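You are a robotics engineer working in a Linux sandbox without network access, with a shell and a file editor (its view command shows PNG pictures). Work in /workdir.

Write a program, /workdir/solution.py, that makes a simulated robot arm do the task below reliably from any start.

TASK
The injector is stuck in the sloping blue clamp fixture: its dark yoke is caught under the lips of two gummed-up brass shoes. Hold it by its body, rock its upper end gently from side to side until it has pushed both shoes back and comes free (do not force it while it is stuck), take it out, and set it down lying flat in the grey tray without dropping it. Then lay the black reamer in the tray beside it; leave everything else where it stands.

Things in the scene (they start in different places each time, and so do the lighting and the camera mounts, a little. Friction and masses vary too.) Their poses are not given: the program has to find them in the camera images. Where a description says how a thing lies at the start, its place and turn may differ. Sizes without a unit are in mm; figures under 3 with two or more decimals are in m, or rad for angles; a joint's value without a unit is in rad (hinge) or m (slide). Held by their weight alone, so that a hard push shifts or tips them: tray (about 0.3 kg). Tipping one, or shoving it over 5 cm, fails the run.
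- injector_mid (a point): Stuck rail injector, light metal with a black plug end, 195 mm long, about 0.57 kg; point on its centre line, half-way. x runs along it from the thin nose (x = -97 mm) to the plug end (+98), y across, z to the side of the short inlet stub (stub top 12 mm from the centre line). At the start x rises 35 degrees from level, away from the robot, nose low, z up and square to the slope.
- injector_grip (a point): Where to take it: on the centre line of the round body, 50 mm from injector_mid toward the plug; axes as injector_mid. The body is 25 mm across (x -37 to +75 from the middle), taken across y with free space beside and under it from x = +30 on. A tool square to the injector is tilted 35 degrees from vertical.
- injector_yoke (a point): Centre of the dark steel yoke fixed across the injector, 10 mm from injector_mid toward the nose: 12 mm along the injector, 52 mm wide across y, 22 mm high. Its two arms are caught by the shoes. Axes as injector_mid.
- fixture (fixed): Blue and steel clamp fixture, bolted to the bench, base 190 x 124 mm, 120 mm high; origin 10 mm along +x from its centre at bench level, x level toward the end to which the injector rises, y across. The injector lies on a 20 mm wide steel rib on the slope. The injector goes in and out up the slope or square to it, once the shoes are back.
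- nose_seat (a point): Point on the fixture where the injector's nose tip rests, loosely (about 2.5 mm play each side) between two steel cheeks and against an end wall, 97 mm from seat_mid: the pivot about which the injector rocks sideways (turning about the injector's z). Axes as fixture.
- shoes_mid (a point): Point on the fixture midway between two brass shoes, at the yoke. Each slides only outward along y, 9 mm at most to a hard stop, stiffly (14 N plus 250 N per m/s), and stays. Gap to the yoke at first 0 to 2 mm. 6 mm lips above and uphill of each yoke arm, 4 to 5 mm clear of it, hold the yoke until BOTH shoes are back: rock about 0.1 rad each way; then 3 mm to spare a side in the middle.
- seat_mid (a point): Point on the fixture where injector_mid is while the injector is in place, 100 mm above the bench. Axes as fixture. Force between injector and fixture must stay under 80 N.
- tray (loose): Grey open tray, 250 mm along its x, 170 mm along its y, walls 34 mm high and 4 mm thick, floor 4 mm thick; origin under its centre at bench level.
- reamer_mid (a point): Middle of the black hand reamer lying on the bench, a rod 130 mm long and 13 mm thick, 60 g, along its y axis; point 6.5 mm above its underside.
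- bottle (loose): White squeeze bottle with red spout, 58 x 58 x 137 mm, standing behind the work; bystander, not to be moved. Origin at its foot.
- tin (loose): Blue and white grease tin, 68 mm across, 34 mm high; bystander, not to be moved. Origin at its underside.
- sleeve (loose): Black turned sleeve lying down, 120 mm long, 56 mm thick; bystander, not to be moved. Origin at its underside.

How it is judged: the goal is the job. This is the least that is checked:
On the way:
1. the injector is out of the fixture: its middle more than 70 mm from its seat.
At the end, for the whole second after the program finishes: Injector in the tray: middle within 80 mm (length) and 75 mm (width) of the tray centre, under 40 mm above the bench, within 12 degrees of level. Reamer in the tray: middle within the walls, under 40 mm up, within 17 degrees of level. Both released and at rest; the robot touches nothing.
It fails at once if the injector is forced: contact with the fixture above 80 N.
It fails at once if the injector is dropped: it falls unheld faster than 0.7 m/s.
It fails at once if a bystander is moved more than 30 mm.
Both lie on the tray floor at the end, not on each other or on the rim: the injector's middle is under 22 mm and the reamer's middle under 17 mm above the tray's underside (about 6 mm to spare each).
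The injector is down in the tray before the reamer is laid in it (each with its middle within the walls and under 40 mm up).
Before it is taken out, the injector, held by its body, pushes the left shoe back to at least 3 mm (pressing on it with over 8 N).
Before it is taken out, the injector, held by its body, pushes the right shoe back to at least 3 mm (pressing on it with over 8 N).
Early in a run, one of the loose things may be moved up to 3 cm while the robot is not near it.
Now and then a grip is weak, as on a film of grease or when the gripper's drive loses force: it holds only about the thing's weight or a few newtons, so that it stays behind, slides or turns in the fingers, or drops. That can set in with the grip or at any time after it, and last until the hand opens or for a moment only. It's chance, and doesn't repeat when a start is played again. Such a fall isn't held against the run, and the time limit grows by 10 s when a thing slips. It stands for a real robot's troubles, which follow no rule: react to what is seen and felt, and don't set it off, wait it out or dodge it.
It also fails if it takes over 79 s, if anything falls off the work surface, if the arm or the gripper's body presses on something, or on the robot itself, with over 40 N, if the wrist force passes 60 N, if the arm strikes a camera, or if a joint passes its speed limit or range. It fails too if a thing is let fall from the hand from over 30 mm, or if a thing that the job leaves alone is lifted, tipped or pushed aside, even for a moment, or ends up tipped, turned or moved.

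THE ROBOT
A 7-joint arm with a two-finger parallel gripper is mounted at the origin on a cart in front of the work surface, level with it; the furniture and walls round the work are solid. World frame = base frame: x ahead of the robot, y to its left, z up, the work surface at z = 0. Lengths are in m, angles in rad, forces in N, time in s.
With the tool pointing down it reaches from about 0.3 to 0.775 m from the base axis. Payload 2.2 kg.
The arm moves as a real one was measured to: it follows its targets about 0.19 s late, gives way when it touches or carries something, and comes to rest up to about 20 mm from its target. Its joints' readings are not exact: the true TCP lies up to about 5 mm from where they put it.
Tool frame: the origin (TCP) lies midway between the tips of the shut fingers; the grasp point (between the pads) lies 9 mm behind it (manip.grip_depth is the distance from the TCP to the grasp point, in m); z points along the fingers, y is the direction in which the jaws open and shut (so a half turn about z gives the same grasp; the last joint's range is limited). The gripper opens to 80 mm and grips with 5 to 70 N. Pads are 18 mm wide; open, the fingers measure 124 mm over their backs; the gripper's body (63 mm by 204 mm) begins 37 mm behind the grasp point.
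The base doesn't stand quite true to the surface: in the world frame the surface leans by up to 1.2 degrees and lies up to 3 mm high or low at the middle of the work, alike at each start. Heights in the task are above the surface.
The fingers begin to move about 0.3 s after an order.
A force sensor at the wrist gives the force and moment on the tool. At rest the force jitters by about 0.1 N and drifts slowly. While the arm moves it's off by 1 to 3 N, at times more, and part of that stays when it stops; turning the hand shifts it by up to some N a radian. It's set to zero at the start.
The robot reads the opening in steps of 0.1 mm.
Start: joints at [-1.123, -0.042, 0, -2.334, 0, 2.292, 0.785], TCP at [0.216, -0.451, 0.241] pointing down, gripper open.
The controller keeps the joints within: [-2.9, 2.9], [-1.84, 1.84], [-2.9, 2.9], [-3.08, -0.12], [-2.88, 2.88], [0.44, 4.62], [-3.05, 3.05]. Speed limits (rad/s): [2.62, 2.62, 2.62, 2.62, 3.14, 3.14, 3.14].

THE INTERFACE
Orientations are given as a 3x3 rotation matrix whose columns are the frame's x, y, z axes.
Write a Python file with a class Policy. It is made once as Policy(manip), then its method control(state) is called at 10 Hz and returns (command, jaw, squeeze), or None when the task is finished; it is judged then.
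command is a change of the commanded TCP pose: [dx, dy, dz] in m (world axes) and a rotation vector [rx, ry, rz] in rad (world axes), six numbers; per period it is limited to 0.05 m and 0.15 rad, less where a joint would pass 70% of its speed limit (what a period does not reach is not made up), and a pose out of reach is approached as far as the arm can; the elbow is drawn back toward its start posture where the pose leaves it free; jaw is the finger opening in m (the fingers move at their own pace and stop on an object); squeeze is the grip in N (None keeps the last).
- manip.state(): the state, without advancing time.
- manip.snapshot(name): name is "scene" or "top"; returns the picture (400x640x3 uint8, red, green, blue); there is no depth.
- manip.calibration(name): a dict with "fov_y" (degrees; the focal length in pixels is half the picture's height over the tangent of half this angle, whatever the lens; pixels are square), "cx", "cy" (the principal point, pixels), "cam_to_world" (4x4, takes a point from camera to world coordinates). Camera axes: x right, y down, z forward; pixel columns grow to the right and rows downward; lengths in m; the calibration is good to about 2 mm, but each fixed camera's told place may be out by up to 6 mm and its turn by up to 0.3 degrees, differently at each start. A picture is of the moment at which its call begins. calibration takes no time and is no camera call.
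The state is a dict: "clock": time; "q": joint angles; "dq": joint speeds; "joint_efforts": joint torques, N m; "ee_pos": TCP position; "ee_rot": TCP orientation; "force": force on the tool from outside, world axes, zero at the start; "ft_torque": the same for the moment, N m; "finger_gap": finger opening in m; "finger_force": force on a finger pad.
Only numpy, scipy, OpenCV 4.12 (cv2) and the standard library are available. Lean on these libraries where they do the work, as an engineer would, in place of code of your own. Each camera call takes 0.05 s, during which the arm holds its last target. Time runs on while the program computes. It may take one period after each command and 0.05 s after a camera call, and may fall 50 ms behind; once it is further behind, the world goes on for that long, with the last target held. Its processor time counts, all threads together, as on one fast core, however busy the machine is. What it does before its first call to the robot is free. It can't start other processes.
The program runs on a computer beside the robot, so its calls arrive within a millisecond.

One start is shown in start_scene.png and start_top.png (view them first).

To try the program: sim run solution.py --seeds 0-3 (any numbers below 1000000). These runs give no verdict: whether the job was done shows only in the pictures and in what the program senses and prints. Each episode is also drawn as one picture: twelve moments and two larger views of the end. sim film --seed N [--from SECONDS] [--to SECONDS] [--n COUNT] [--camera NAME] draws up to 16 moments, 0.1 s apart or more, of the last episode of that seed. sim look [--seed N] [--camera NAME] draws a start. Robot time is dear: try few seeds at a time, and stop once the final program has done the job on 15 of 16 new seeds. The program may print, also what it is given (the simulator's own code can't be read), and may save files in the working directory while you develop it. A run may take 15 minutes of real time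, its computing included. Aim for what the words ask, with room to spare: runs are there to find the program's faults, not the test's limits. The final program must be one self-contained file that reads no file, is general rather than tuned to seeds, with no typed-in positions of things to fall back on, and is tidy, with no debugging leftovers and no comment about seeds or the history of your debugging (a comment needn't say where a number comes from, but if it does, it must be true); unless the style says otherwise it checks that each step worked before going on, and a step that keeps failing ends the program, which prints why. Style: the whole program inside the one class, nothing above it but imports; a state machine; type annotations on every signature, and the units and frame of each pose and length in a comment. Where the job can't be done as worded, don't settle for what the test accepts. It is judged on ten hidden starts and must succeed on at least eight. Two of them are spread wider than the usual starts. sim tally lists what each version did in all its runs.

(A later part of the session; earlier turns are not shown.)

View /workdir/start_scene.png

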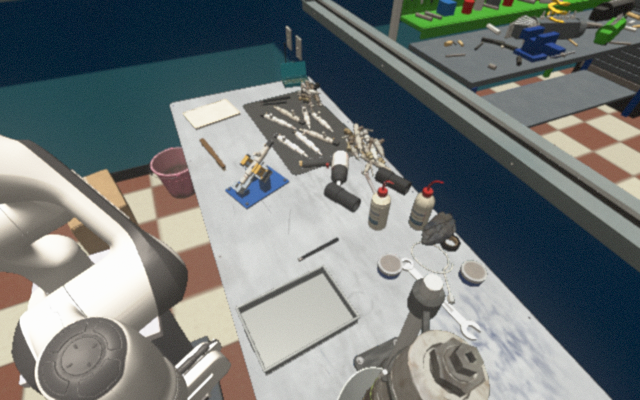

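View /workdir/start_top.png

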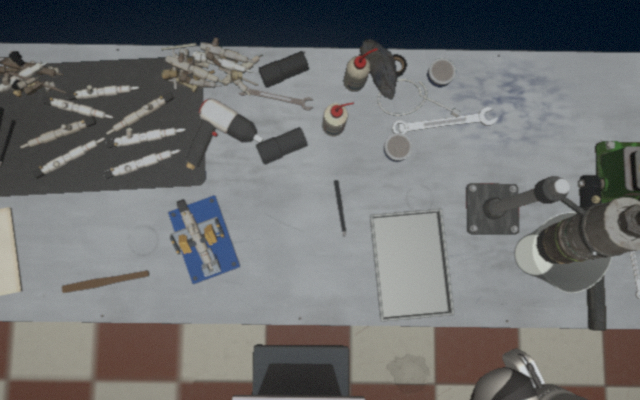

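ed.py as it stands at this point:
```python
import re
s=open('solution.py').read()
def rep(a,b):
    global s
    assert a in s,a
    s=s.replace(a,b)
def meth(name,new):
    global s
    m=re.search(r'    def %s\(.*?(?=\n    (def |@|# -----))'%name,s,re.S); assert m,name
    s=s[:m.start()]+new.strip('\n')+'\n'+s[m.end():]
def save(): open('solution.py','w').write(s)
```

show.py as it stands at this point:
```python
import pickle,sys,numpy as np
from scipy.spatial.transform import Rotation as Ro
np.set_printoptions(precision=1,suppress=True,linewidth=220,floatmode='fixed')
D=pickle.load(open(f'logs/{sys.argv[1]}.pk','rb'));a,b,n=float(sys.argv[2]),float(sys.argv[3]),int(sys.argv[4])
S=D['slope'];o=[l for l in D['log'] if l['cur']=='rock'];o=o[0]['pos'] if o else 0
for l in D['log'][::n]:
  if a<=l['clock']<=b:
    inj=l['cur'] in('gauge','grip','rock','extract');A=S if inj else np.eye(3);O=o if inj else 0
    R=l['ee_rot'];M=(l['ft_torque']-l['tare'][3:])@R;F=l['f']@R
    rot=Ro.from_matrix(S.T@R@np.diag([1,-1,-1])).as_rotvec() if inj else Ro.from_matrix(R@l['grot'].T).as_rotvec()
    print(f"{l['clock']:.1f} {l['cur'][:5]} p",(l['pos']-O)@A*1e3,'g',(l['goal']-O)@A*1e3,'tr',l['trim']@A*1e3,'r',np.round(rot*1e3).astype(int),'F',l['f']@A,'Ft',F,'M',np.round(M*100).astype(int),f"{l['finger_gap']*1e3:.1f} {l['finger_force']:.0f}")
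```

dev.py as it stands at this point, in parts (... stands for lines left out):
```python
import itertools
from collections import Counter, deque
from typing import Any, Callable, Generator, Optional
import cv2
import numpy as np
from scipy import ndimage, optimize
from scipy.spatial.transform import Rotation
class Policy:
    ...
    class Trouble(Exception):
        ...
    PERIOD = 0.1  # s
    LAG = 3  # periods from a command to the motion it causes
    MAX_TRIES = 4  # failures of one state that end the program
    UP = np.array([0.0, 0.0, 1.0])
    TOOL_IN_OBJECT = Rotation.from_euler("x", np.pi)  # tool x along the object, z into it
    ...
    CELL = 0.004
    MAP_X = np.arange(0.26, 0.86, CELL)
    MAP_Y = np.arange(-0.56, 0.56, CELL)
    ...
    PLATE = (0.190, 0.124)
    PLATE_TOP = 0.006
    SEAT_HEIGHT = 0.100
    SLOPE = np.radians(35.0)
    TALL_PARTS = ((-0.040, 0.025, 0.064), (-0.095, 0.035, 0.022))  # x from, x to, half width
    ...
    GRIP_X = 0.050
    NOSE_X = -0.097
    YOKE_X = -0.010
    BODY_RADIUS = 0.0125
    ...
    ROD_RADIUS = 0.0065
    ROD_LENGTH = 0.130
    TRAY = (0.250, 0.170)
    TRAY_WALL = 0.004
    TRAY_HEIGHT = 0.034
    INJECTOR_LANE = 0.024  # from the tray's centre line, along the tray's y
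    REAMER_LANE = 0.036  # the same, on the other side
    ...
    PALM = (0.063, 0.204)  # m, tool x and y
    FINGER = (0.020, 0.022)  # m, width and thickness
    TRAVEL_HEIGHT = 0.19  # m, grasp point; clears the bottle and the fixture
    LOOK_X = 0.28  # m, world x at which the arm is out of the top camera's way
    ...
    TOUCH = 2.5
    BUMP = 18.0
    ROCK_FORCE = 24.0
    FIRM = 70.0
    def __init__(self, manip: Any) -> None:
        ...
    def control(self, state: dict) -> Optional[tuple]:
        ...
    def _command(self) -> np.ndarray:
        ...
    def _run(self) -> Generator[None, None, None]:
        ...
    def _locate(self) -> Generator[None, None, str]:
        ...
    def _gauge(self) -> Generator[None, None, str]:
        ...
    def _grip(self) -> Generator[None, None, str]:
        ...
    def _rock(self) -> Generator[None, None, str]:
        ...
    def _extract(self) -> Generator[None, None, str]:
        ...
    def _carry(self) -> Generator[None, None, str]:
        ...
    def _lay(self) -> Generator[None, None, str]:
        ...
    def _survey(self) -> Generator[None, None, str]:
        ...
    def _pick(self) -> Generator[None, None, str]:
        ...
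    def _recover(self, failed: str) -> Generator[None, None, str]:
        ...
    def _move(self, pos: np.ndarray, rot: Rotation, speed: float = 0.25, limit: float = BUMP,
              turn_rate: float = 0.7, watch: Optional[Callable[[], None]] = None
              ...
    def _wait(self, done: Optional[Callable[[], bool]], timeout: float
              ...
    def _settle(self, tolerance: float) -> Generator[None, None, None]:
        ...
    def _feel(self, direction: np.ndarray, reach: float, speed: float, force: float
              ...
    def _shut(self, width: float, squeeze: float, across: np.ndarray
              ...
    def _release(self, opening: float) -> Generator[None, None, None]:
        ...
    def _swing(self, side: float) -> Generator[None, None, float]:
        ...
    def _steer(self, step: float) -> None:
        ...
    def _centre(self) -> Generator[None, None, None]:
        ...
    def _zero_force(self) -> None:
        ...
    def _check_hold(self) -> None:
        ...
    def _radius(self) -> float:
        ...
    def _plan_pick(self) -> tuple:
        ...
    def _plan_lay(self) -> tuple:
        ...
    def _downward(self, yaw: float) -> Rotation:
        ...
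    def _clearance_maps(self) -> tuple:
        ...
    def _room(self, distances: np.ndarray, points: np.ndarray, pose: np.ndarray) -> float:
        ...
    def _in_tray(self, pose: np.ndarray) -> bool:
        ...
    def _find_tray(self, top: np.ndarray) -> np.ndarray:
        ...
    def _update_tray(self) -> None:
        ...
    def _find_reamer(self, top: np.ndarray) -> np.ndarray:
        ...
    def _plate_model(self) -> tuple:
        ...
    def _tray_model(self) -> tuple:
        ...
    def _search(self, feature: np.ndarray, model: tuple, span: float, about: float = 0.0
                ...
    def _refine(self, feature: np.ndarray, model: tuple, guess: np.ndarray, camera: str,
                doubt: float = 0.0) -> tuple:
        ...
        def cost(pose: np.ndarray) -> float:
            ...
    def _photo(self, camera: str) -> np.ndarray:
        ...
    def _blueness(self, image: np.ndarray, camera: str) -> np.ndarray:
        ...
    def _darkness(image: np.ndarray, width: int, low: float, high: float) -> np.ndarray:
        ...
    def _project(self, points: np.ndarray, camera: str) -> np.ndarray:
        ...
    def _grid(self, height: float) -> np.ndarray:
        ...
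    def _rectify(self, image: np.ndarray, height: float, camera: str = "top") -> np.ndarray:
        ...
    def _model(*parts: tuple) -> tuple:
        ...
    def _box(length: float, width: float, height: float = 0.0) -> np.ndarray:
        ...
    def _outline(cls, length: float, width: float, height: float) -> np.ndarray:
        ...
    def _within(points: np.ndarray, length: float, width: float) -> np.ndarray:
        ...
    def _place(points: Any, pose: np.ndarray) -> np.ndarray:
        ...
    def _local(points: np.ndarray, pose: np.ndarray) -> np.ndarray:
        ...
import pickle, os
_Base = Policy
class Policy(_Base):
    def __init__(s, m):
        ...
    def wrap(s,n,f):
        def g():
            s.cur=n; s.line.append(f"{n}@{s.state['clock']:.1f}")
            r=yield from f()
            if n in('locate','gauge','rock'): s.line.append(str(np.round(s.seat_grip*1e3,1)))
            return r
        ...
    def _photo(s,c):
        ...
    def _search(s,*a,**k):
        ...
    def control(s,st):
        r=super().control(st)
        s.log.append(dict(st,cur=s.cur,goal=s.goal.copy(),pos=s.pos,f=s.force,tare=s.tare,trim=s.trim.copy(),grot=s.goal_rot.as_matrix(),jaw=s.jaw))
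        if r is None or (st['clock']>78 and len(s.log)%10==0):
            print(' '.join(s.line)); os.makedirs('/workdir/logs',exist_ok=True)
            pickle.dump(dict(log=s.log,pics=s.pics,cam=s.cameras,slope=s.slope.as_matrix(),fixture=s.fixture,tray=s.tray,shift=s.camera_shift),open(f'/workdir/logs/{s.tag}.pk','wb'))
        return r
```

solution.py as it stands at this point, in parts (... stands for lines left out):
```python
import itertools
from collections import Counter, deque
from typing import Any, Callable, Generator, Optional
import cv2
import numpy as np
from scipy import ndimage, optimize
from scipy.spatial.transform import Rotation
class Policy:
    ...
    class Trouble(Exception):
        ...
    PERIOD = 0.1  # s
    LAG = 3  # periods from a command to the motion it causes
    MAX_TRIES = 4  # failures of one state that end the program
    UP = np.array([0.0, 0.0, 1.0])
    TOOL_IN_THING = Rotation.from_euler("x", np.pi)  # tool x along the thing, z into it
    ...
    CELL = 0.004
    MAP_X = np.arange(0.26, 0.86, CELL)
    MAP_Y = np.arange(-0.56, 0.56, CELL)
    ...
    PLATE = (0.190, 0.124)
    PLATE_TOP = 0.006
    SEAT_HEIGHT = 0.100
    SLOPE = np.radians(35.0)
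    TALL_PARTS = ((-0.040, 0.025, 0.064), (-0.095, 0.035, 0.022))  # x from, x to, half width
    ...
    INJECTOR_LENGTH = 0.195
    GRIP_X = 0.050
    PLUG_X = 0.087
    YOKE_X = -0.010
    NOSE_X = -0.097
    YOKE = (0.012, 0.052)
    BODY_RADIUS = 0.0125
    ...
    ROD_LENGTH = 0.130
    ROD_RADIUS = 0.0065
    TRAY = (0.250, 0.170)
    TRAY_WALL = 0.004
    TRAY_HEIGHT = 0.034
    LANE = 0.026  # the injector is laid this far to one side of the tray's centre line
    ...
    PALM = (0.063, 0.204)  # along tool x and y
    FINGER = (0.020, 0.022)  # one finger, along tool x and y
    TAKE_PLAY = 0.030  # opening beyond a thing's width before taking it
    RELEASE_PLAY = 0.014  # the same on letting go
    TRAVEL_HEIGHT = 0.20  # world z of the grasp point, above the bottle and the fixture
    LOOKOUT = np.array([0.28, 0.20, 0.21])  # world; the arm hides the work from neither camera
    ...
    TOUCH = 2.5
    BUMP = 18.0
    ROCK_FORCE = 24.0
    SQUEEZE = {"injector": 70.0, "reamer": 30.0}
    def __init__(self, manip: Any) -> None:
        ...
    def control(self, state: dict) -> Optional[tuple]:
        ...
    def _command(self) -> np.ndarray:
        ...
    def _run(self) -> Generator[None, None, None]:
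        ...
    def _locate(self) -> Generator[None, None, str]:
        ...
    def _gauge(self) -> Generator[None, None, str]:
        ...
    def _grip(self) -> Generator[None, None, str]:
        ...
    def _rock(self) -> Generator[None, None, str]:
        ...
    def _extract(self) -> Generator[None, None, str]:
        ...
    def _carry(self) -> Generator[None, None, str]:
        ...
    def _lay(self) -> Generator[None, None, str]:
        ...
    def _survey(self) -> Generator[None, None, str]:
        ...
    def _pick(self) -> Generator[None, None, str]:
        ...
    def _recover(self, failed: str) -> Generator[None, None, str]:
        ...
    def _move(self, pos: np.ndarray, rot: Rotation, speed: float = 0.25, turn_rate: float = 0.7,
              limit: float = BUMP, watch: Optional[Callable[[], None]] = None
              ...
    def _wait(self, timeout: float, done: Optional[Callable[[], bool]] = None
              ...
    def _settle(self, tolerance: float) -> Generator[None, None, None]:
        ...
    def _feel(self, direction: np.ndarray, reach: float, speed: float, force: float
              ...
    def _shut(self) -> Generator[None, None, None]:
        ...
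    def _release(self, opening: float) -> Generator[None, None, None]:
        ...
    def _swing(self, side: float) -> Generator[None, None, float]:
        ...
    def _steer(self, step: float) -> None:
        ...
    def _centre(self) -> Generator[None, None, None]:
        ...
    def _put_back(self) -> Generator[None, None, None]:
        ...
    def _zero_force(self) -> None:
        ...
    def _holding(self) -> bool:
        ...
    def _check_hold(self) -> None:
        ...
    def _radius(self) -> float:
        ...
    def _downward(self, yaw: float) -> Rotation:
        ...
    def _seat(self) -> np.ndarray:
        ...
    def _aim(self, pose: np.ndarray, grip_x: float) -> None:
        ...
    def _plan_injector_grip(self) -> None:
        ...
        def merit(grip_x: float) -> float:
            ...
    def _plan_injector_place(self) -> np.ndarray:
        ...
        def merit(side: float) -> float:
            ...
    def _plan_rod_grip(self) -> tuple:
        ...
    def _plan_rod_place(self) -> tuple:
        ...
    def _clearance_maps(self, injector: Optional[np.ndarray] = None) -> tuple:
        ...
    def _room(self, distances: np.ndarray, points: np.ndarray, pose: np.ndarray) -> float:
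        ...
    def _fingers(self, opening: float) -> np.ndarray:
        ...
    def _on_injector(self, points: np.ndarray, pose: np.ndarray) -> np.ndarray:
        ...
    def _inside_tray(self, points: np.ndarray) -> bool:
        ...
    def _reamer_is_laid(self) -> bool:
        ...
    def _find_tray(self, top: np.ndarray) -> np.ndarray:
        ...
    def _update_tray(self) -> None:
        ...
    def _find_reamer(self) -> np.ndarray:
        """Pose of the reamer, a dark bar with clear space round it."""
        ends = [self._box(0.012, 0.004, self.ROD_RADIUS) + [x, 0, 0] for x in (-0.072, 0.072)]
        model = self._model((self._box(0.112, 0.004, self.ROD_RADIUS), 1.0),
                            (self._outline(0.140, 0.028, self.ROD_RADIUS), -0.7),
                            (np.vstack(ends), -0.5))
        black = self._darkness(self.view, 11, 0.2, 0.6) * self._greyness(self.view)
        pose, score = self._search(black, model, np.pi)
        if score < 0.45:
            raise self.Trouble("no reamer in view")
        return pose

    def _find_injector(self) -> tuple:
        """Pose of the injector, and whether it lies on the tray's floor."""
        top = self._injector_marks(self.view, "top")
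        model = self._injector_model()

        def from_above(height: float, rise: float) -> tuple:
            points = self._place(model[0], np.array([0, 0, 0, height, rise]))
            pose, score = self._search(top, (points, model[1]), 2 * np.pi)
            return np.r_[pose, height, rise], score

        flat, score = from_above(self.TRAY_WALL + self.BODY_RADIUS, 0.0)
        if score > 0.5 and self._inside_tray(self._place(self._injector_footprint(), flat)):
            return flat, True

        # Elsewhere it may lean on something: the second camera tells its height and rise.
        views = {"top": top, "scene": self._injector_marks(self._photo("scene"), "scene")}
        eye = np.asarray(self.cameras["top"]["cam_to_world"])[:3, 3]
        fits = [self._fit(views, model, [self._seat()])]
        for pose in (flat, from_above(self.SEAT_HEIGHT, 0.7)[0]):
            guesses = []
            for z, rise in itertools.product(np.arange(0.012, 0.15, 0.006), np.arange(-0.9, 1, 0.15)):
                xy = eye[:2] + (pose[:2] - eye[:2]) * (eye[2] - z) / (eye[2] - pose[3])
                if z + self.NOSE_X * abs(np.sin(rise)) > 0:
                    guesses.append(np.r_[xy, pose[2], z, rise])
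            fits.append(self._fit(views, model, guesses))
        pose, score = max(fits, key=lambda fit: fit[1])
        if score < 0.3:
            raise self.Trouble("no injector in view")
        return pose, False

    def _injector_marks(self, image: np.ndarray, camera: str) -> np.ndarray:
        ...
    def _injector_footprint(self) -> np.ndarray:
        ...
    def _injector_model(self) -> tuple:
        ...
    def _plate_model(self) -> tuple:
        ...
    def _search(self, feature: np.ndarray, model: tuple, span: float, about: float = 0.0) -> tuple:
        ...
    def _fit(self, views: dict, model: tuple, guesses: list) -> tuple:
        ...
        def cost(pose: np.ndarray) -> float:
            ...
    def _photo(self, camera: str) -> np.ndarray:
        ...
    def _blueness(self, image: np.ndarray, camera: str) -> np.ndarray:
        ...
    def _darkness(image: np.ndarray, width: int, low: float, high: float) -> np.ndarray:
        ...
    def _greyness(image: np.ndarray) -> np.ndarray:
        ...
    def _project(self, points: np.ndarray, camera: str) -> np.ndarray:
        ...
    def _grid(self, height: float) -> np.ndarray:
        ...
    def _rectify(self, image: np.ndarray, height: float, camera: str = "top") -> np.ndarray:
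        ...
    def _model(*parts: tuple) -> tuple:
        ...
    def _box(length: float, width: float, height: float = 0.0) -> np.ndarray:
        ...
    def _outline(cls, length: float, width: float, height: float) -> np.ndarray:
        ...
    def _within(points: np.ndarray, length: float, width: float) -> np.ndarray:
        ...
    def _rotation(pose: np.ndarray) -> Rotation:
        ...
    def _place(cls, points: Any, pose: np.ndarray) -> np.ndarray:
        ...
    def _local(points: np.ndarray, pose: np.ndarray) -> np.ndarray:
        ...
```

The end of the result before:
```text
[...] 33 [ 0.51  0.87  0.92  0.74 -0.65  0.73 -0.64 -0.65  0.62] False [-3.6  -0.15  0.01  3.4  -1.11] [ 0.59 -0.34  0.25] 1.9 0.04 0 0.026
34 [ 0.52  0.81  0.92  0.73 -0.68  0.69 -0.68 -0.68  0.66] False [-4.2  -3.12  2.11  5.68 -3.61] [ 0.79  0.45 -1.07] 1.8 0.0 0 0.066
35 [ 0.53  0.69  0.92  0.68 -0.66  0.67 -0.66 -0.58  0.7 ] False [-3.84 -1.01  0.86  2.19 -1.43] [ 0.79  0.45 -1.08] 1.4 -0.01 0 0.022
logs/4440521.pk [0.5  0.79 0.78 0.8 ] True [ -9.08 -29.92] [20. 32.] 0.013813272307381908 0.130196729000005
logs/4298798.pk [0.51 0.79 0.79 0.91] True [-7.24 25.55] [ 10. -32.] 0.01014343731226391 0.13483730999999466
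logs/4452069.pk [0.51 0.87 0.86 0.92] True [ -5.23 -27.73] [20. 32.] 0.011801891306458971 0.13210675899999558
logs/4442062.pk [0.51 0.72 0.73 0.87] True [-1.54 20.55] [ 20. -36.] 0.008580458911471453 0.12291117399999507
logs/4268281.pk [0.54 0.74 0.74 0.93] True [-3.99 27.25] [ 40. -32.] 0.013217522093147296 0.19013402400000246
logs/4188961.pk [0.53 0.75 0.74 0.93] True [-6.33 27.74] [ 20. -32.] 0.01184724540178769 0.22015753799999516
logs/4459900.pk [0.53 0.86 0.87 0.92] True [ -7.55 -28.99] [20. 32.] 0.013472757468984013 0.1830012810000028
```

```bash
cd /workdir; python3 - <<'E'
from ed import *
rep('''        black = self._darkness(self.view, 11, 0.2, 0.6) * self._greyness(self.view)
        pose, score = self._search(black, model, np.pi)
''','''        brightness = self.view.max(axis=2)
        broad = np.clip(4.0 - 8.0 * brightness / np.median(self._rectify(brightness, 0.0)), 0, 1)
        black = np.maximum(self._darkness(self.view, 11, 0.2, 0.6), broad)
        pose, score = self._search(black * self._greyness(self.view), model, np.pi)
''')
rep('''        if score < 0.45:
            raise self.Trouble("no reamer''','''        if score < 0.55:
            raise self.Trouble("no reamer''')
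rep('''        fits = [self._fit(views, model, [self._seat()])]
''','''        pose, score = self._fit(views, model, [self._seat()])
        fits = [(pose, score + 0.08)]  # in a close call, the seat is the likelier place
''')
save()
E
OMP_NUM_THREADS=1 python3 off.py | awk '{$1=$1};1' | cut -c1-130
```

```text
0 [ 0.51 0.72 0.92 0.72 -0.59 0.7 -0.59 -0.59 0.75] False [-3.07 -0.47 -0.14 5.53 -3.22] [ 0.77 0.05 -1.21] 1.8 0.0 0 0.048
1 [ 0.5 0.78 0.93 0.69 -0.68 0.7 -0.68 -0.68 0.74] False [-2.76 -1.63 0.42 0.32 -0.07] [ 0.74 0.05 -0.71] 1.3 0.0 0 0.068
2 [ 0.51 0.87 0.92 0.6 -0.66 0.68 -0.66 -0.66 0.75] False [-2.59 -1.49 0.81 -0.47 -0.03] [ 0.77 0.09 -1.18] 1.3 0.0 0 0.083
3 [ 0.53 0.86 0.94 0.68 -0.68 0.72 -0.68 -0.68 0.75] False [-2.39 -0.81 -0.01 0.41 0.16] [ 0.77 0.04 -1.05] 1.3 0.0 0 0.057
4 [ 0.51 0.79 0.91 0.66 -0.52 0.64 -0.52 -0.57 0.75] False [-3.89 0.79 -1.22 4.48 -1.89] [ 0.72 0.07 -1.46] 1.3 0.01 0 0.022
5 [ 0.54 0.75 0.91 0.72 -0.61 0.7 -0.61 -0.61 0.75] False [-2.57 -1.62 0.05 6.34 1. ] [ 0.75 0.08 -1.21] 1.3 0.03 -36 0.02
6 [ 0.55 0.85 0.93 0.71 -0.67 0.7 -0.67 -0.67 0.73] False [-3.41 -2.45 1.25 0.77 -1.91] [ 0.79 0.06 -1.13] 1.5 0.0 0 0.047
7 [ 0.54 0.74 0.93 0.75 -0.6 0.73 -0.6 -0.6 0.82] False [-3. -0.01 -0.76 7.69 0.78] [ 0.74 0.05 -1.2 ] 1.7 0.0 0 0.048
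8 [ 0.5 0.83 0.92 0.7 -0.62 0.66 -0.62 -0.62 0.75] False [-3.94 -0.92 0.3 2.95 -2.4 ] [ 0.81 0.02 -1.37] 1.5 0.0 0 0.078
9 [ 0.49 0.8 0.93 0.66 -0.66 0.67 -0.66 -0.57 0.81] False [-2.38 -0.96 0.01 1.05 0.12] [0.77 0.03 1.6 ] 1.8 0.0 0 0.11
10 [ 0.53 0.65 0.93 0.69 -0.67 0.7 -0.67 -0.67 0.74] False [-2.69 -1.58 0.56 0.23 -0.24] [ 0.81 0.04 -1.47] 1.3 0.02 24 0.023
11 [ 0.53 0.65 0.93 0.64 -0.49 0.65 -0.5 -0.54 0.75] False [-2.26 3.86 -4.02 3.25 -0.59] [0.7 0.04 1.53] 1.7 0.0 0 0.034
12 [ 0.54 0.78 0.93 0.72 -0.65 0.71 -0.65 -0.65 0.78] False [-2.18 -0.94 0.34 1.22 -0.54] [ 0.73 0.03 -1.65] 1.5 0.0 0 0.087
13 [ 0.5 0.85 0.92 0.7 -0.66 0.66 -0.66 -0.66 0.74] False [-3.98 -4.52 3.27 4.9 -3.95] [ 0.77 0.06 -0.91] 1.2 0.0 0 0.091
14 [ 0.47 0.79 0.93 0.67 -0.67 0.68 -0.67 -0.67 0.75] False [-2.32 -0.79 -0.23 -1.12 0. ] [ 0.76 0.03 -1. ] 1.3 0.0 0 0.05
15 [ 0.54 0.8 0.93 0.74 -0.59 0.71 -0.59 -0.59 0.74] False [-2.46 0.21 -2.37 6.74 1.56] [ 0.83 -0.05 -1.17] 1.5 0.04 0 0.024
16 [ 0.55 0.81 0.92 0.7 -0.6 0.68 -0.6 -0.53 0.75] False [-1.63 -0.95 0.09 -2.64 -1.22] [ 0.72 0.09 -1. ] 1.7 0.0 0 0.032
17 [ 0.52 0.8 0.93 0.65 -0.65 0.67 -0.46 -0.57 0.75] False [-2.03 -0.39 0.29 -0.57 -0.65] [ 0.74 0.06 -1.54] 1.9 0.0 0 0.059
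18 [ 0.56 0.78 0.93 0.69 -0.62 0.73 -0.62 -0.62 0.78] False [-2.47 -0.76 -0.53 4.26 0.39] [ 0.75 0.02 -1.62] 1.3 0.0 0 0.025
19 [ 0.56 0.65 0.92 0.67 -0.6 0.7 -0.6 -0.6 0.8 ] False [-2.96 0.21 -1.09 5.53 -1.65] [ 0.78 0.04 -0.7 ] 1.4 0.03 0 0.025
20 [ 0.52 0.84 0.91 0.71 -0.67 0.7 -0.67 -0.67 0.76] False [-1.77 -0.93 -0.01 -0.56 -0.06] [ 0.73 0.02 -0.95] 1.2 0.0 0 0.066
21 [ 0.54 0.84 0.92 0.75 -0.58 0.73 -0.58 -0.58 0.75] False [-3.14 -1.64 -0.2 5.05 1.75] [ 0.81 0.03 -1.16] 1.3 0.0 0 0.036
22 [ 0.53 0.62 0.94 0.72 -0.63 0.7 -0.63 -0.63 0.8 ] False [-2.8 0.27 -0.84 -0.86 -0.09] [ 0.78 0.01 -1.3 ] 1.3 0.0 0 0.069
23 [ 0.53 0.66 0.93 0.72 -0.67 0.7 -0.67 -0.67 0.74] False [-2.49 -1.3 0.59 1.22 -1.19] [ 0.77 -0.02 -0.99] 1.2 0.0 0 0.015
24 [ 0.54 0.79 0.93 0.75 -0.65 0.72 -0.65 -0.65 0.75] False [-3.8 -1.13 1.59 0.17 -1.66] [ 0.76 0.03 -1.3 ] 1.3 0.0 0 0.031
25 [ 0.53 0.7 0.93 0.74 -0.69 0.74 -0.69 -0.69 0.75] False [-1.33 -1.76 0.2 0.72 0.17] [ 0.8 0.02 -1.4 ] 1.4 0.01 0 0.03
26 [ 0.53 0.76 0.92 0.73 -0.63 0.75 -0.63 -0.63 0.73] False [-2.9 -1. -0.36 3.77 -0.44] [ 0.73 0. -1.44] 1.4 0.04 -24 0.024
27 [ 0.51 0.83 0.93 0.74 -0.62 0.72 -0.62 -0.62 0.62] False [-2.73 -1.03 0.33 3.35 -1.2 ] [ 0.76 0.25 -0.34] 1.7 -0.04 24 0.02
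28 [ 0.55 0.81 0.93 0.7 -0.67 0.68 -0.67 -0.67 0.74] False [-1.79 -1.48 0.52 0.58 -0.68] [ 0.76 0.07 -0.68] 1.6 0.02 0 0.021
29 [ 0.52 0.82 0.93 0.55 -0.68 0.72 -0.66 -0.68 0.75] False [-1.29 -0.33 0.02 -0.48 -0.14] [ 0.77 0.03 -1.14] 1.6 -0.03 -12 0.025
30 [ 0.56 0.72 0.91 0.65 -0.58 0.71 -0.58 -0.58 0.81] False [-3.36 -0.06 -1.21 6.34 0.09] [ 0.73 0.02 -1.5 ] 1.5 -0.02 0 0.022
31 [ 0.52 0.52 0.94 0.66 -0.68 0.69 -0.68 -0.68 0.75] False [-4.13 -3.85 2.92 4.38 -3.01] [ 0.78 0.02 -1.08] 1.3 0.0 0 0.074
32 [ 0.56 0.84 0.91 0.75 -0.6 0.72 -0.6 -0.6 0.75] False [-2.28 0.32 -1.13 3.84 2.64] [ 0.78 0.01 -1.24] 1.3 0.0 0 0.072
33 [ 0.51 0.87 0.92 0.74 -0.65 0.73 -0.64 -0.65 0.81] False [-3.71 -0.22 -0.18 3.4 -1.32] [0.71 0.05 1.46] 1.2 0.04 0 0.026
34 [ 0.52 0.81 0.92 0.73 -0.68 0.69 -0.68 -0.68 0.74] False [-3.49 -1.28 0.04 3.34 -0.52] [ 0.79 0.05 -0.98] 1.5 0.0 0 0.066
35 [ 0.53 0.69 0.92 0.68 -0.66 0.67 -0.66 -0.58 0.76] False [-3.84 -1.01 0.86 2.19 -1.43] [0.79 0.02 1.52] 1.6 -0.01 0 0.022
logs/4440521.pk [0.5 0.79 0.78 0.8 ] True [ -9.08 -29.92] [20. 32.] 0.013813272307381908 0.158517161000006
logs/4298798.pk [0.51 0.79 0.79 0.91] True [-7.24 25.55] [ 10. -32.] 0.01014343731226391 0.17854293899999618
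logs/4452069.pk [0.51 0.87 0.86 0.92] True [ -5.23 -27.73] [20. 32.] 0.011801891306458971 0.1326512589999993
logs/4442062.pk [0.51 0.72 0.73 0.87] True [-1.54 20.55] [ 20. -36.] 0.008580458911471453 0.12913011700000254
logs/4268281.pk [0.54 0.74 0.74 0.93] True [-3.99 27.25] [ 40. -32.] 0.013217522093147296 0.12522377599999857
logs/4188961.pk [0.53 0.75 0.74 0.93] True [-6.33 27.74] [ 20. -32.] 0.01184724540178769 0.125225166000007
logs/4459900.pk [0.53 0.86 0.87 0.92] True [ -7.55 -28.99] [20. 32.] 0.013472757468984013 0.13361745899999278
```

```bash
cd /workdir; python3 - <<'E'
from ed import *
rep('''        black = np.maximum(self._darkness(self.view, 11, 0.2, 0.6), broad)
        pose, score = self._search(black * self._greyness(self.view), model, np.pi)
''','''        broad = cv2.dilate(cv2.erode(broad, np.ones((9, 9))), np.ones((13, 13)))  # too wide
        black = self._darkness(self.view, 11, 0.2, 0.6) * self._greyness(self.view) * (1 - broad)
        pose, score = self._search(black, model, np.pi)
''')
save()
E
OMP_NUM_THREADS=1 python3 off.py | awk '{$1=$1};1' | cut -c1-130 | head -36 | awk -F'False' '{print $1, substr($2,index($2,"] [")+1)}'
```

```text
0 [ 0.51 0.72 0.92 0.72 -0.59 0.7 -0.59 -0.59 0.58]   [ 0.8 0.46 -1.04] 1.7 0.0 0 0.048
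1 [ 0.5 0.78 0.93 0.69 -0.68 0.7 -0.68 -0.68 0.57]   [ 0.8 0.46 -1.05] 1.4 0.0 0 0.068
2 [ 0.51 0.87 0.92 0.6 -0.66 0.68 -0.66 -0.66 0.58]   [ 0.55 0.25 -0.12] 1.4 0.0 0 0.083
3 [ 0.53 0.86 0.94 0.68 -0.68 0.72 -0.68 -0.68 0.64]   [0.44 0.3 0.03] 1.4 0.0 0 0.057
4 [ 0.51 0.79 0.91 0.66 -0.52 0.64 -0.52 -0.57 0.59]   [ 0.8 0.46 -1.02] 1.3 0.01 0 0.022
5 [ 0.54 0.75 0.91 0.72 -0.61 0.7 -0.61 -0.61 0.64]   [ 0.8 0.45 -1.05] 1.3 0.03 -36 0.02
6 [ 0.55 0.85 0.93 0.71 -0.67 0.7 -0.67 -0.67 0.64]   [0.41 0.33 0.22] 1.4 0.0 0 0.047
7 [ 0.54 0.74 0.93 0.75 -0.6 0.73 -0.6 -0.6 0.59]   [ 0.79 0.47 -1.04] 1.3 0.0 0 0.048
8 [ 0.5 0.83 0.92 0.7 -0.62 0.66 -0.62 -0.62 0.6 ]   [ 0.53 -0.3 -0.02] 1.3 0.0 0 0.078
9 [ 0.49 0.8 0.93 0.66 -0.66 0.67 -0.66 -0.57 0.56]   [ 0.8 0.46 -1.06] 1.3 0.0 0 0.11
10 [ 0.53 0.65 0.93 0.69 -0.67 0.7 -0.67 -0.67 0.63]   [ 0.8 0.46 -1.04] 1.2 0.02 24 0.023
11 [ 0.53 0.65 0.93 0.64 -0.49 0.65 -0.5 -0.54 0.62]   [ 0.5 0.17 -0.29] 1.2 0.0 0 0.034
12 [ 0.54 0.78 0.93 0.72 -0.65 0.71 -0.65 -0.65 0.69]   [ 0.53 -0.38 0. ] 1.4 0.0 0 0.087
13 [ 0.5 0.85 0.92 0.7 -0.66 0.66 -0.66 -0.66 0.61]   [ 0.43 0.32 -0.11] 1.4 0.0 0 0.091
14 [ 0.47 0.79 0.93 0.67 -0.67 0.68 -0.67 -0.67 0.58]   [ 0.8 0.46 -1.05] 1.2 0.0 0 0.05
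15 [ 0.54 0.8 0.93 0.74 -0.59 0.71 -0.59 -0.59 0.59]   [ 0.79 0.46 -1.04] 1.4 0.04 0 0.024
16 [ 0.55 0.81 0.92 0.7 -0.6 0.68 -0.6 -0.53 0.62]   [ 0.79 0.46 -1.04] 1.3 0.0 0 0.032
17 [ 0.52 0.8 0.93 0.65 -0.65 0.67 -0.46 -0.57 0.59]   [ 0.79 0.46 -1.06] 1.6 0.0 0 0.059
18 [ 0.56 0.78 0.93 0.69 -0.62 0.73 -0.62 -0.62 0.65]   [ 0.79 0.46 -1.07] 1.3 0.0 0 0.025
19 [ 0.56 0.65 0.92 0.67 -0.6 0.7 -0.6 -0.6 0.61]   [ 0.8 0.45 -1.06] 1.2 0.03 0 0.025
20 [ 0.52 0.84 0.91 0.71 -0.67 0.7 -0.67 -0.67 0.62]   [0.43 0.34 0.07] 1.3 0.0 0 0.066
21 [ 0.54 0.84 0.92 0.75 -0.58 0.73 -0.58 -0.58 0.62]   [ 0.8 0.46 -1.05] 1.5 0.0 0 0.036
22 [ 0.53 0.62 0.94 0.72 -0.63 0.7 -0.63 -0.63 0.56]   [ 0.79 0.45 -1.04] 1.7 0.0 0 0.069
23 [ 0.53 0.66 0.93 0.72 -0.67 0.7 -0.67 -0.67 0.52]   [ 0.8 0.46 -1.06] 1.7 0.0 0 0.015
24 [ 0.54 0.79 0.93 0.75 -0.65 0.72 -0.65 -0.65 0.58]   [ 0.8 0.45 -1.04] 1.7 0.0 0 0.031
25 [ 0.53 0.7 0.93 0.74 -0.69 0.74 -0.69 -0.69 0.64]   [ 0.79 0.46 -1.06] 1.8 0.01 0 0.03
26 [ 0.53 0.76 0.92 0.73 -0.63 0.75 -0.63 -0.63 0.58]   [ 0.8 0.45 -1.05] 1.8 0.04 -24 0.024
27 [ 0.51 0.83 0.93 0.74 -0.62 0.72 -0.62 -0.62 0.56]   [ 0.79 0.46 -1.04] 1.4 -0.04 24 0.02
28 [ 0.55 0.81 0.93 0.7 -0.67 0.68 -0.67 -0.67 0.63]   [ 0.8 0.45 -1.06] 1.3 0.02 0 0.021
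29 [ 0.52 0.82 0.93 0.55 -0.68 0.72 -0.66 -0.68 0.61]   [ 0.79 0.45 -1.06] 1.3 -0.03 -12 0.025
30 [ 0.56 0.72 0.91 0.65 -0.58 0.71 -0.58 -0.58 0.57]   [ 0.8 0.47 -1.05] 1.4 -0.02 0 0.022
31 [ 0.52 0.52 0.94 0.66 -0.68 0.69 -0.68 -0.68 0.61]   [ 0.79 0.46 -1.03] 1.3 0.0 0 0.074
32 [ 0.56 0.84 0.91 0.75 -0.6 0.72 -0.6 -0.6 0.6 ]   [ 0.8 0.46 -1.06] 1.3 0.0 0 0.072
33 [ 0.51 0.87 0.92 0.74 -0.65 0.73 -0.64 -0.65 0.62]   [ 0.59 -0.34 0.25] 1.3 0.04 0 0.026
34 [ 0.52 0.81 0.92 0.73 -0.68 0.69 -0.68 -0.68 0.62]   [ 0.79 0.45 -1.05] 1.3 0.0 0 0.066
35 [ 0.53 0.69 0.92 0.68 -0.66 0.67 -0.66 -0.58 0.61]   [ 0.79 0.45 -1.07] 1.2 -0.01 0 0.022
```

```bash
cd /workdir; sed -i 's/if score < 0.55:/if score < 0.6:/' solution.py
cat > fault.txt <<'E'

_Dbg = Policy
class Policy(_Dbg):
    t0=None; over=False
    def control(s,st):
        r=super().control(st)
        if r is None: return r
        state,thing,delay,kind,dur=FAULT
        if s.t0 is None and s.cur==state and s.thing==thing: s.t0=st['clock']+delay
        if s.t0 is not None and st['clock']>=s.t0 and not s.over:
            if r[1]>0 or st['clock']>s.t0+dur: s.over=True
            else: return (r[0],0.04,r[2]) if kind=='drop' else (r[0],r[1],kind)
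        return r
E
cat > gf.sh <<'E'
(cat solution.py dbg.txt; echo "FAULT=$2"; cat fault.txt) > f$1.py; sim run f$1.py --seeds $1-$1
E
sed -i "s/str(np.round(s.seat_grip\*1e3,1))/str(np.round(s.grip_point*1e3,1))/; s/slope=s.slope.as_matrix()/slope=s._rotation(s._seat()).as_matrix()/; s/,shift=s.camera_shift//; s/s.line.append(f\"<{r/s.line.append(f\"<{r/" dbg.txt
cat >> dbg.txt <<'E'
    def _find_injector(s):
        r=super()._find_injector(); s.line.append(f"INJ{np.round(r[0]*[1e3,1e3,57.3,1e3,57.3])}{r[1]}"); return r
E
sh gf.sh 7 "('extract','injector',0,5,99)"; sh gf.sh 8 "('carry','injector',1.8,5,99)"; sh gf.sh 9 "('carry','injector',1.9,'drop',0.4)"; sh gf.sh 10 "('carry','reamer',1.2,'drop',0.4)"
```

```text
seed 7: ran (68.28 s, 1.48 s of it while the program computed)
  peaks (forces smoothed over 0.04 s; joint_speed as a share of its limit): {'wrist_N': 22.95, 'joint_speed': 0.7}
  printed:
    tag 4448424
    22.9 s, carry: the injector slipped out of the fingers
    32.8 s, grip: the hand is blocked
    43.7 s, grip: the hand is blocked
    55.3 s, grip: the hand is blocked
    67.0 s, grip: the hand is blocked
    Giving up: 'grip' keeps failing (the hand is blocked).
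    locate@0.0 <476,-124,8:0.55> <482,256,10:0.85> [ 516.2 -118.2  128.7] gauge@0.1 [ 518.3 -117.9  125.5] grip@8.2 rock@11.0 [ 518.7 -120.3  125.5] extract@18.1 <483,254,10:0.85> carry@20.3 survey@23.5 <479,267,18:0.83> <593,182,-162:0.67> <554,95,136:0.66> INJ[ 590.  183. -161.   35.  -19.]False gauge@25.3 [559.7 173.1  20. ] grip@31.0 survey@33.9 <487,269,20:0.82> <502,130,-41:0.69> <554,95,136:0.66> INJ[503. 130. -41.   8.  -0.]False gauge@35.9 [ 5.296e+02  1.073e+02 -4.000e-01] grip@42.1 survey@44.7 <487,268,20:0.82> <503,130,-41:0.70> <554,95,137:0.66> INJ[503. 131. -41.   9.  -1.]False gauge@46.9 [ 5.297e+02  1.076e+02 -2.000e-01] grip@53.1 survey@56.4 <487,269,20:0.82> <503,130,-41:0.70> <495,126,-49:0.67> INJ[504. 131. -41.   9.  -1.]False gauge@58.6 [ 5.305e+02  1.080e+02 -3.000e-01] grip@64.8
seed 7 drawn, picture: /workdir/pics/film_45_7.png
1 run
seed 8: ran (48.08 s, 0.18 s of it while the program computed)
  peaks (forces smoothed over 0.04 s; joint_speed as a share of its limit): {'wrist_N': 29.24, 'joint_speed': 0.7}
  printed:
    tag 4192776
    25.7 s, lay: the hand met 24 N on its way
    32.7 s, lay: the hand met 18 N on its way
    39.8 s, lay: the hand met 24 N on its way
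    46.8 s, lay: the hand met 24 N on its way
    Giving up: 'lay' keeps failing (the hand met 24 N on its way).
    locate@0.0 <457,201,1:0.50> <469,-211,-4:0.83> [500.5 200.1 128.7] gauge@0.1 [501.5 200.2 127.2] grip@9.0 rock@11.8 [501.4 204.7 127.2] extract@19.1 <486,-201,-4:0.83> carry@21.4 lay@24.8 survey@26.3 <486,-201,-4:0.83> carry@29.0 lay@31.9 survey@33.3 <486,-201,-4:0.83> carry@36.0 lay@38.9 survey@40.3 <486,-201,-4:0.83> carry@43.0 lay@45.9
seed 8 drawn, picture: /workdir/pics/film_46_8.png
1 run
seed 9: ran (62.71 s, 1.41 s of it while the program computed)
  peaks (forces smoothed over 0.04 s; joint_speed as a share of its limit): {'wrist_N': 22.58, 'joint_speed': 0.54}
  printed:
    tag 4157518
    24.0 s, lay: the injector slipped out of the fingers
    The injector and the reamer lie in the tray.
    locate@0.0 <483,-175,23:0.54> <478,138,12:0.65> [ 516.6 -159.   128.7] gauge@0.1 [ 517.6 -158.6  127.2] grip@8.5 rock@11.4 [ 519.  -162.   127.2] extract@18.6 <467,154,12:0.67> carry@20.8 lay@23.9 survey@24.5 <457,206,3:0.73> <454,43,16:0.90> <577,102,-140:0.52> INJ[454.  43.  15.  17.   6.]False gauge@26.4 [488.7  52.8  11.1] grip@32.5 extract@36.3 <457,208,3:0.59> carry@38.5 lay@40.2 survey@44.0 <457,206,3:0.73> <457,182,2:0.93> INJ[457. 182.   2.  16.   0.]True <432,-6,8:0.93> pick@46.2 carry@52.7 lay@55.2 survey@59.2 <457,206,3:0.73> <457,182,2:0.93> INJ[457. 182.   2.  16.   0.]True <416,238,3:0.90>
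seed 9 drawn, picture: /workdir/pics/film_47_9.png
1 run
seed 10: ran (55.73 s, 1.03 s of it while the program computed)
  peaks (forces smoothed over 0.04 s; joint_speed as a share of its limit): {'wrist_N': 21.9, 'joint_speed': 0.42}
  printed:
    tag 4328053
    36.4 s, carry: the reamer slipped out of the fingers
    The injector and the reamer lie in the tray.
    locate@0.0 <540,-278,-9:0.49> <534,161,4:0.80> [ 582.1 -284.3  128.7] gauge@0.1 [ 583.4 -284.5  126.8] grip@6.6 rock@9.5 [ 582.7 -288.6  126.8] extract@17.1 <533,157,4:0.80> carry@19.4 lay@22.9 survey@26.8 <533,157,4:0.80> <532,130,5:0.86> INJ[532. 130.   5.  16.   0.]True <526,18,-8:0.92> pick@29.4 carry@35.9 survey@37.0 <533,157,4:0.80> <532,130,5:0.86> INJ[532. 130.   5.  16.   0.]True <531,18,-8:0.92> pick@39.3 carry@45.9 lay@48.1 survey@51.6 <533,157,4:0.80> <532,130,5:0.86> INJ[532. 130.   5.  16.   0.]True <570,191,4:0.92>
seed 10 drawn, picture: /workdir/pics/film_48_10.png
1 run
```

View /workdir/pics/film_45_7.png

```bash
cd /workdir; python3 show.py 4448424 18 23.2 2 | cut -c1-190; python3 show.py 4448424 29 33 3 | cut -c1-190; echo; python3 show.py 4192776 22.6 26.4 1 | cut -c1-190; sim film --seed 8 --from 22.8 --to 26.1 --n 12;  sim film --seed 7 --from 19 --to 23.4 --n 12
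```

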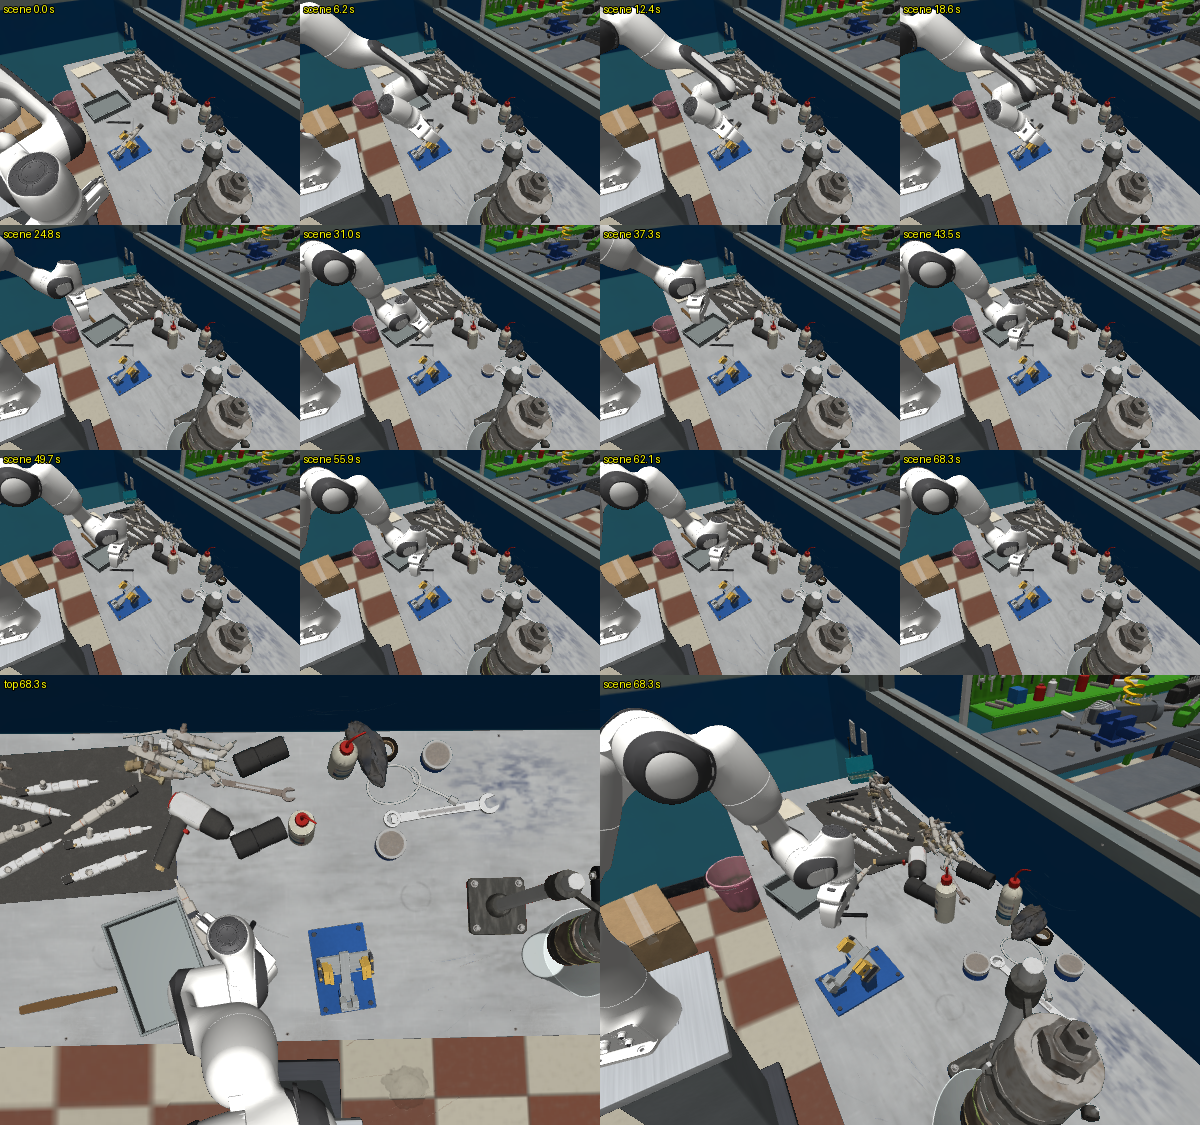

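```text

picture: /workdir/pics/part_0_8.png
picture: /workdir/pics/part_1_7.png
Traceback (most recent call last):
  File "/workdir/show.py", line 9, in <module>
    R=l['ee_rot'];M=(l['ft_torque']-l['tare'][3:])@R;F=l['f']@R
                     ~~~~~~~~~~~~~~^~~~~~~~~~~~~~
ValueError: operands could not be broadcast together with shapes (3,) (0,) 
Traceback (most recent call last):
  File "/workdir/show.py", line 9, in <module>
    R=l['ee_rot'];M=(l['ft_torque']-l['tare'][3:])@R;F=l['f']@R
                     ~~~~~~~~~~~~~~^~~~~~~~~~~~~~
ValueError: operands could not be broadcast together with shapes (3,) (0,) 
Traceback (most recent call last):
  File "/workdir/show.py", line 9, in <module>
    R=l['ee_rot'];M=(l['ft_torque']-l['tare'][3:])@R;F=l['f']@R
                     ~~~~~~~~~~~~~~^~~~~~~~~~~~~~
ValueError: operands could not be broadcast together with shapes (3,) (0,)
```

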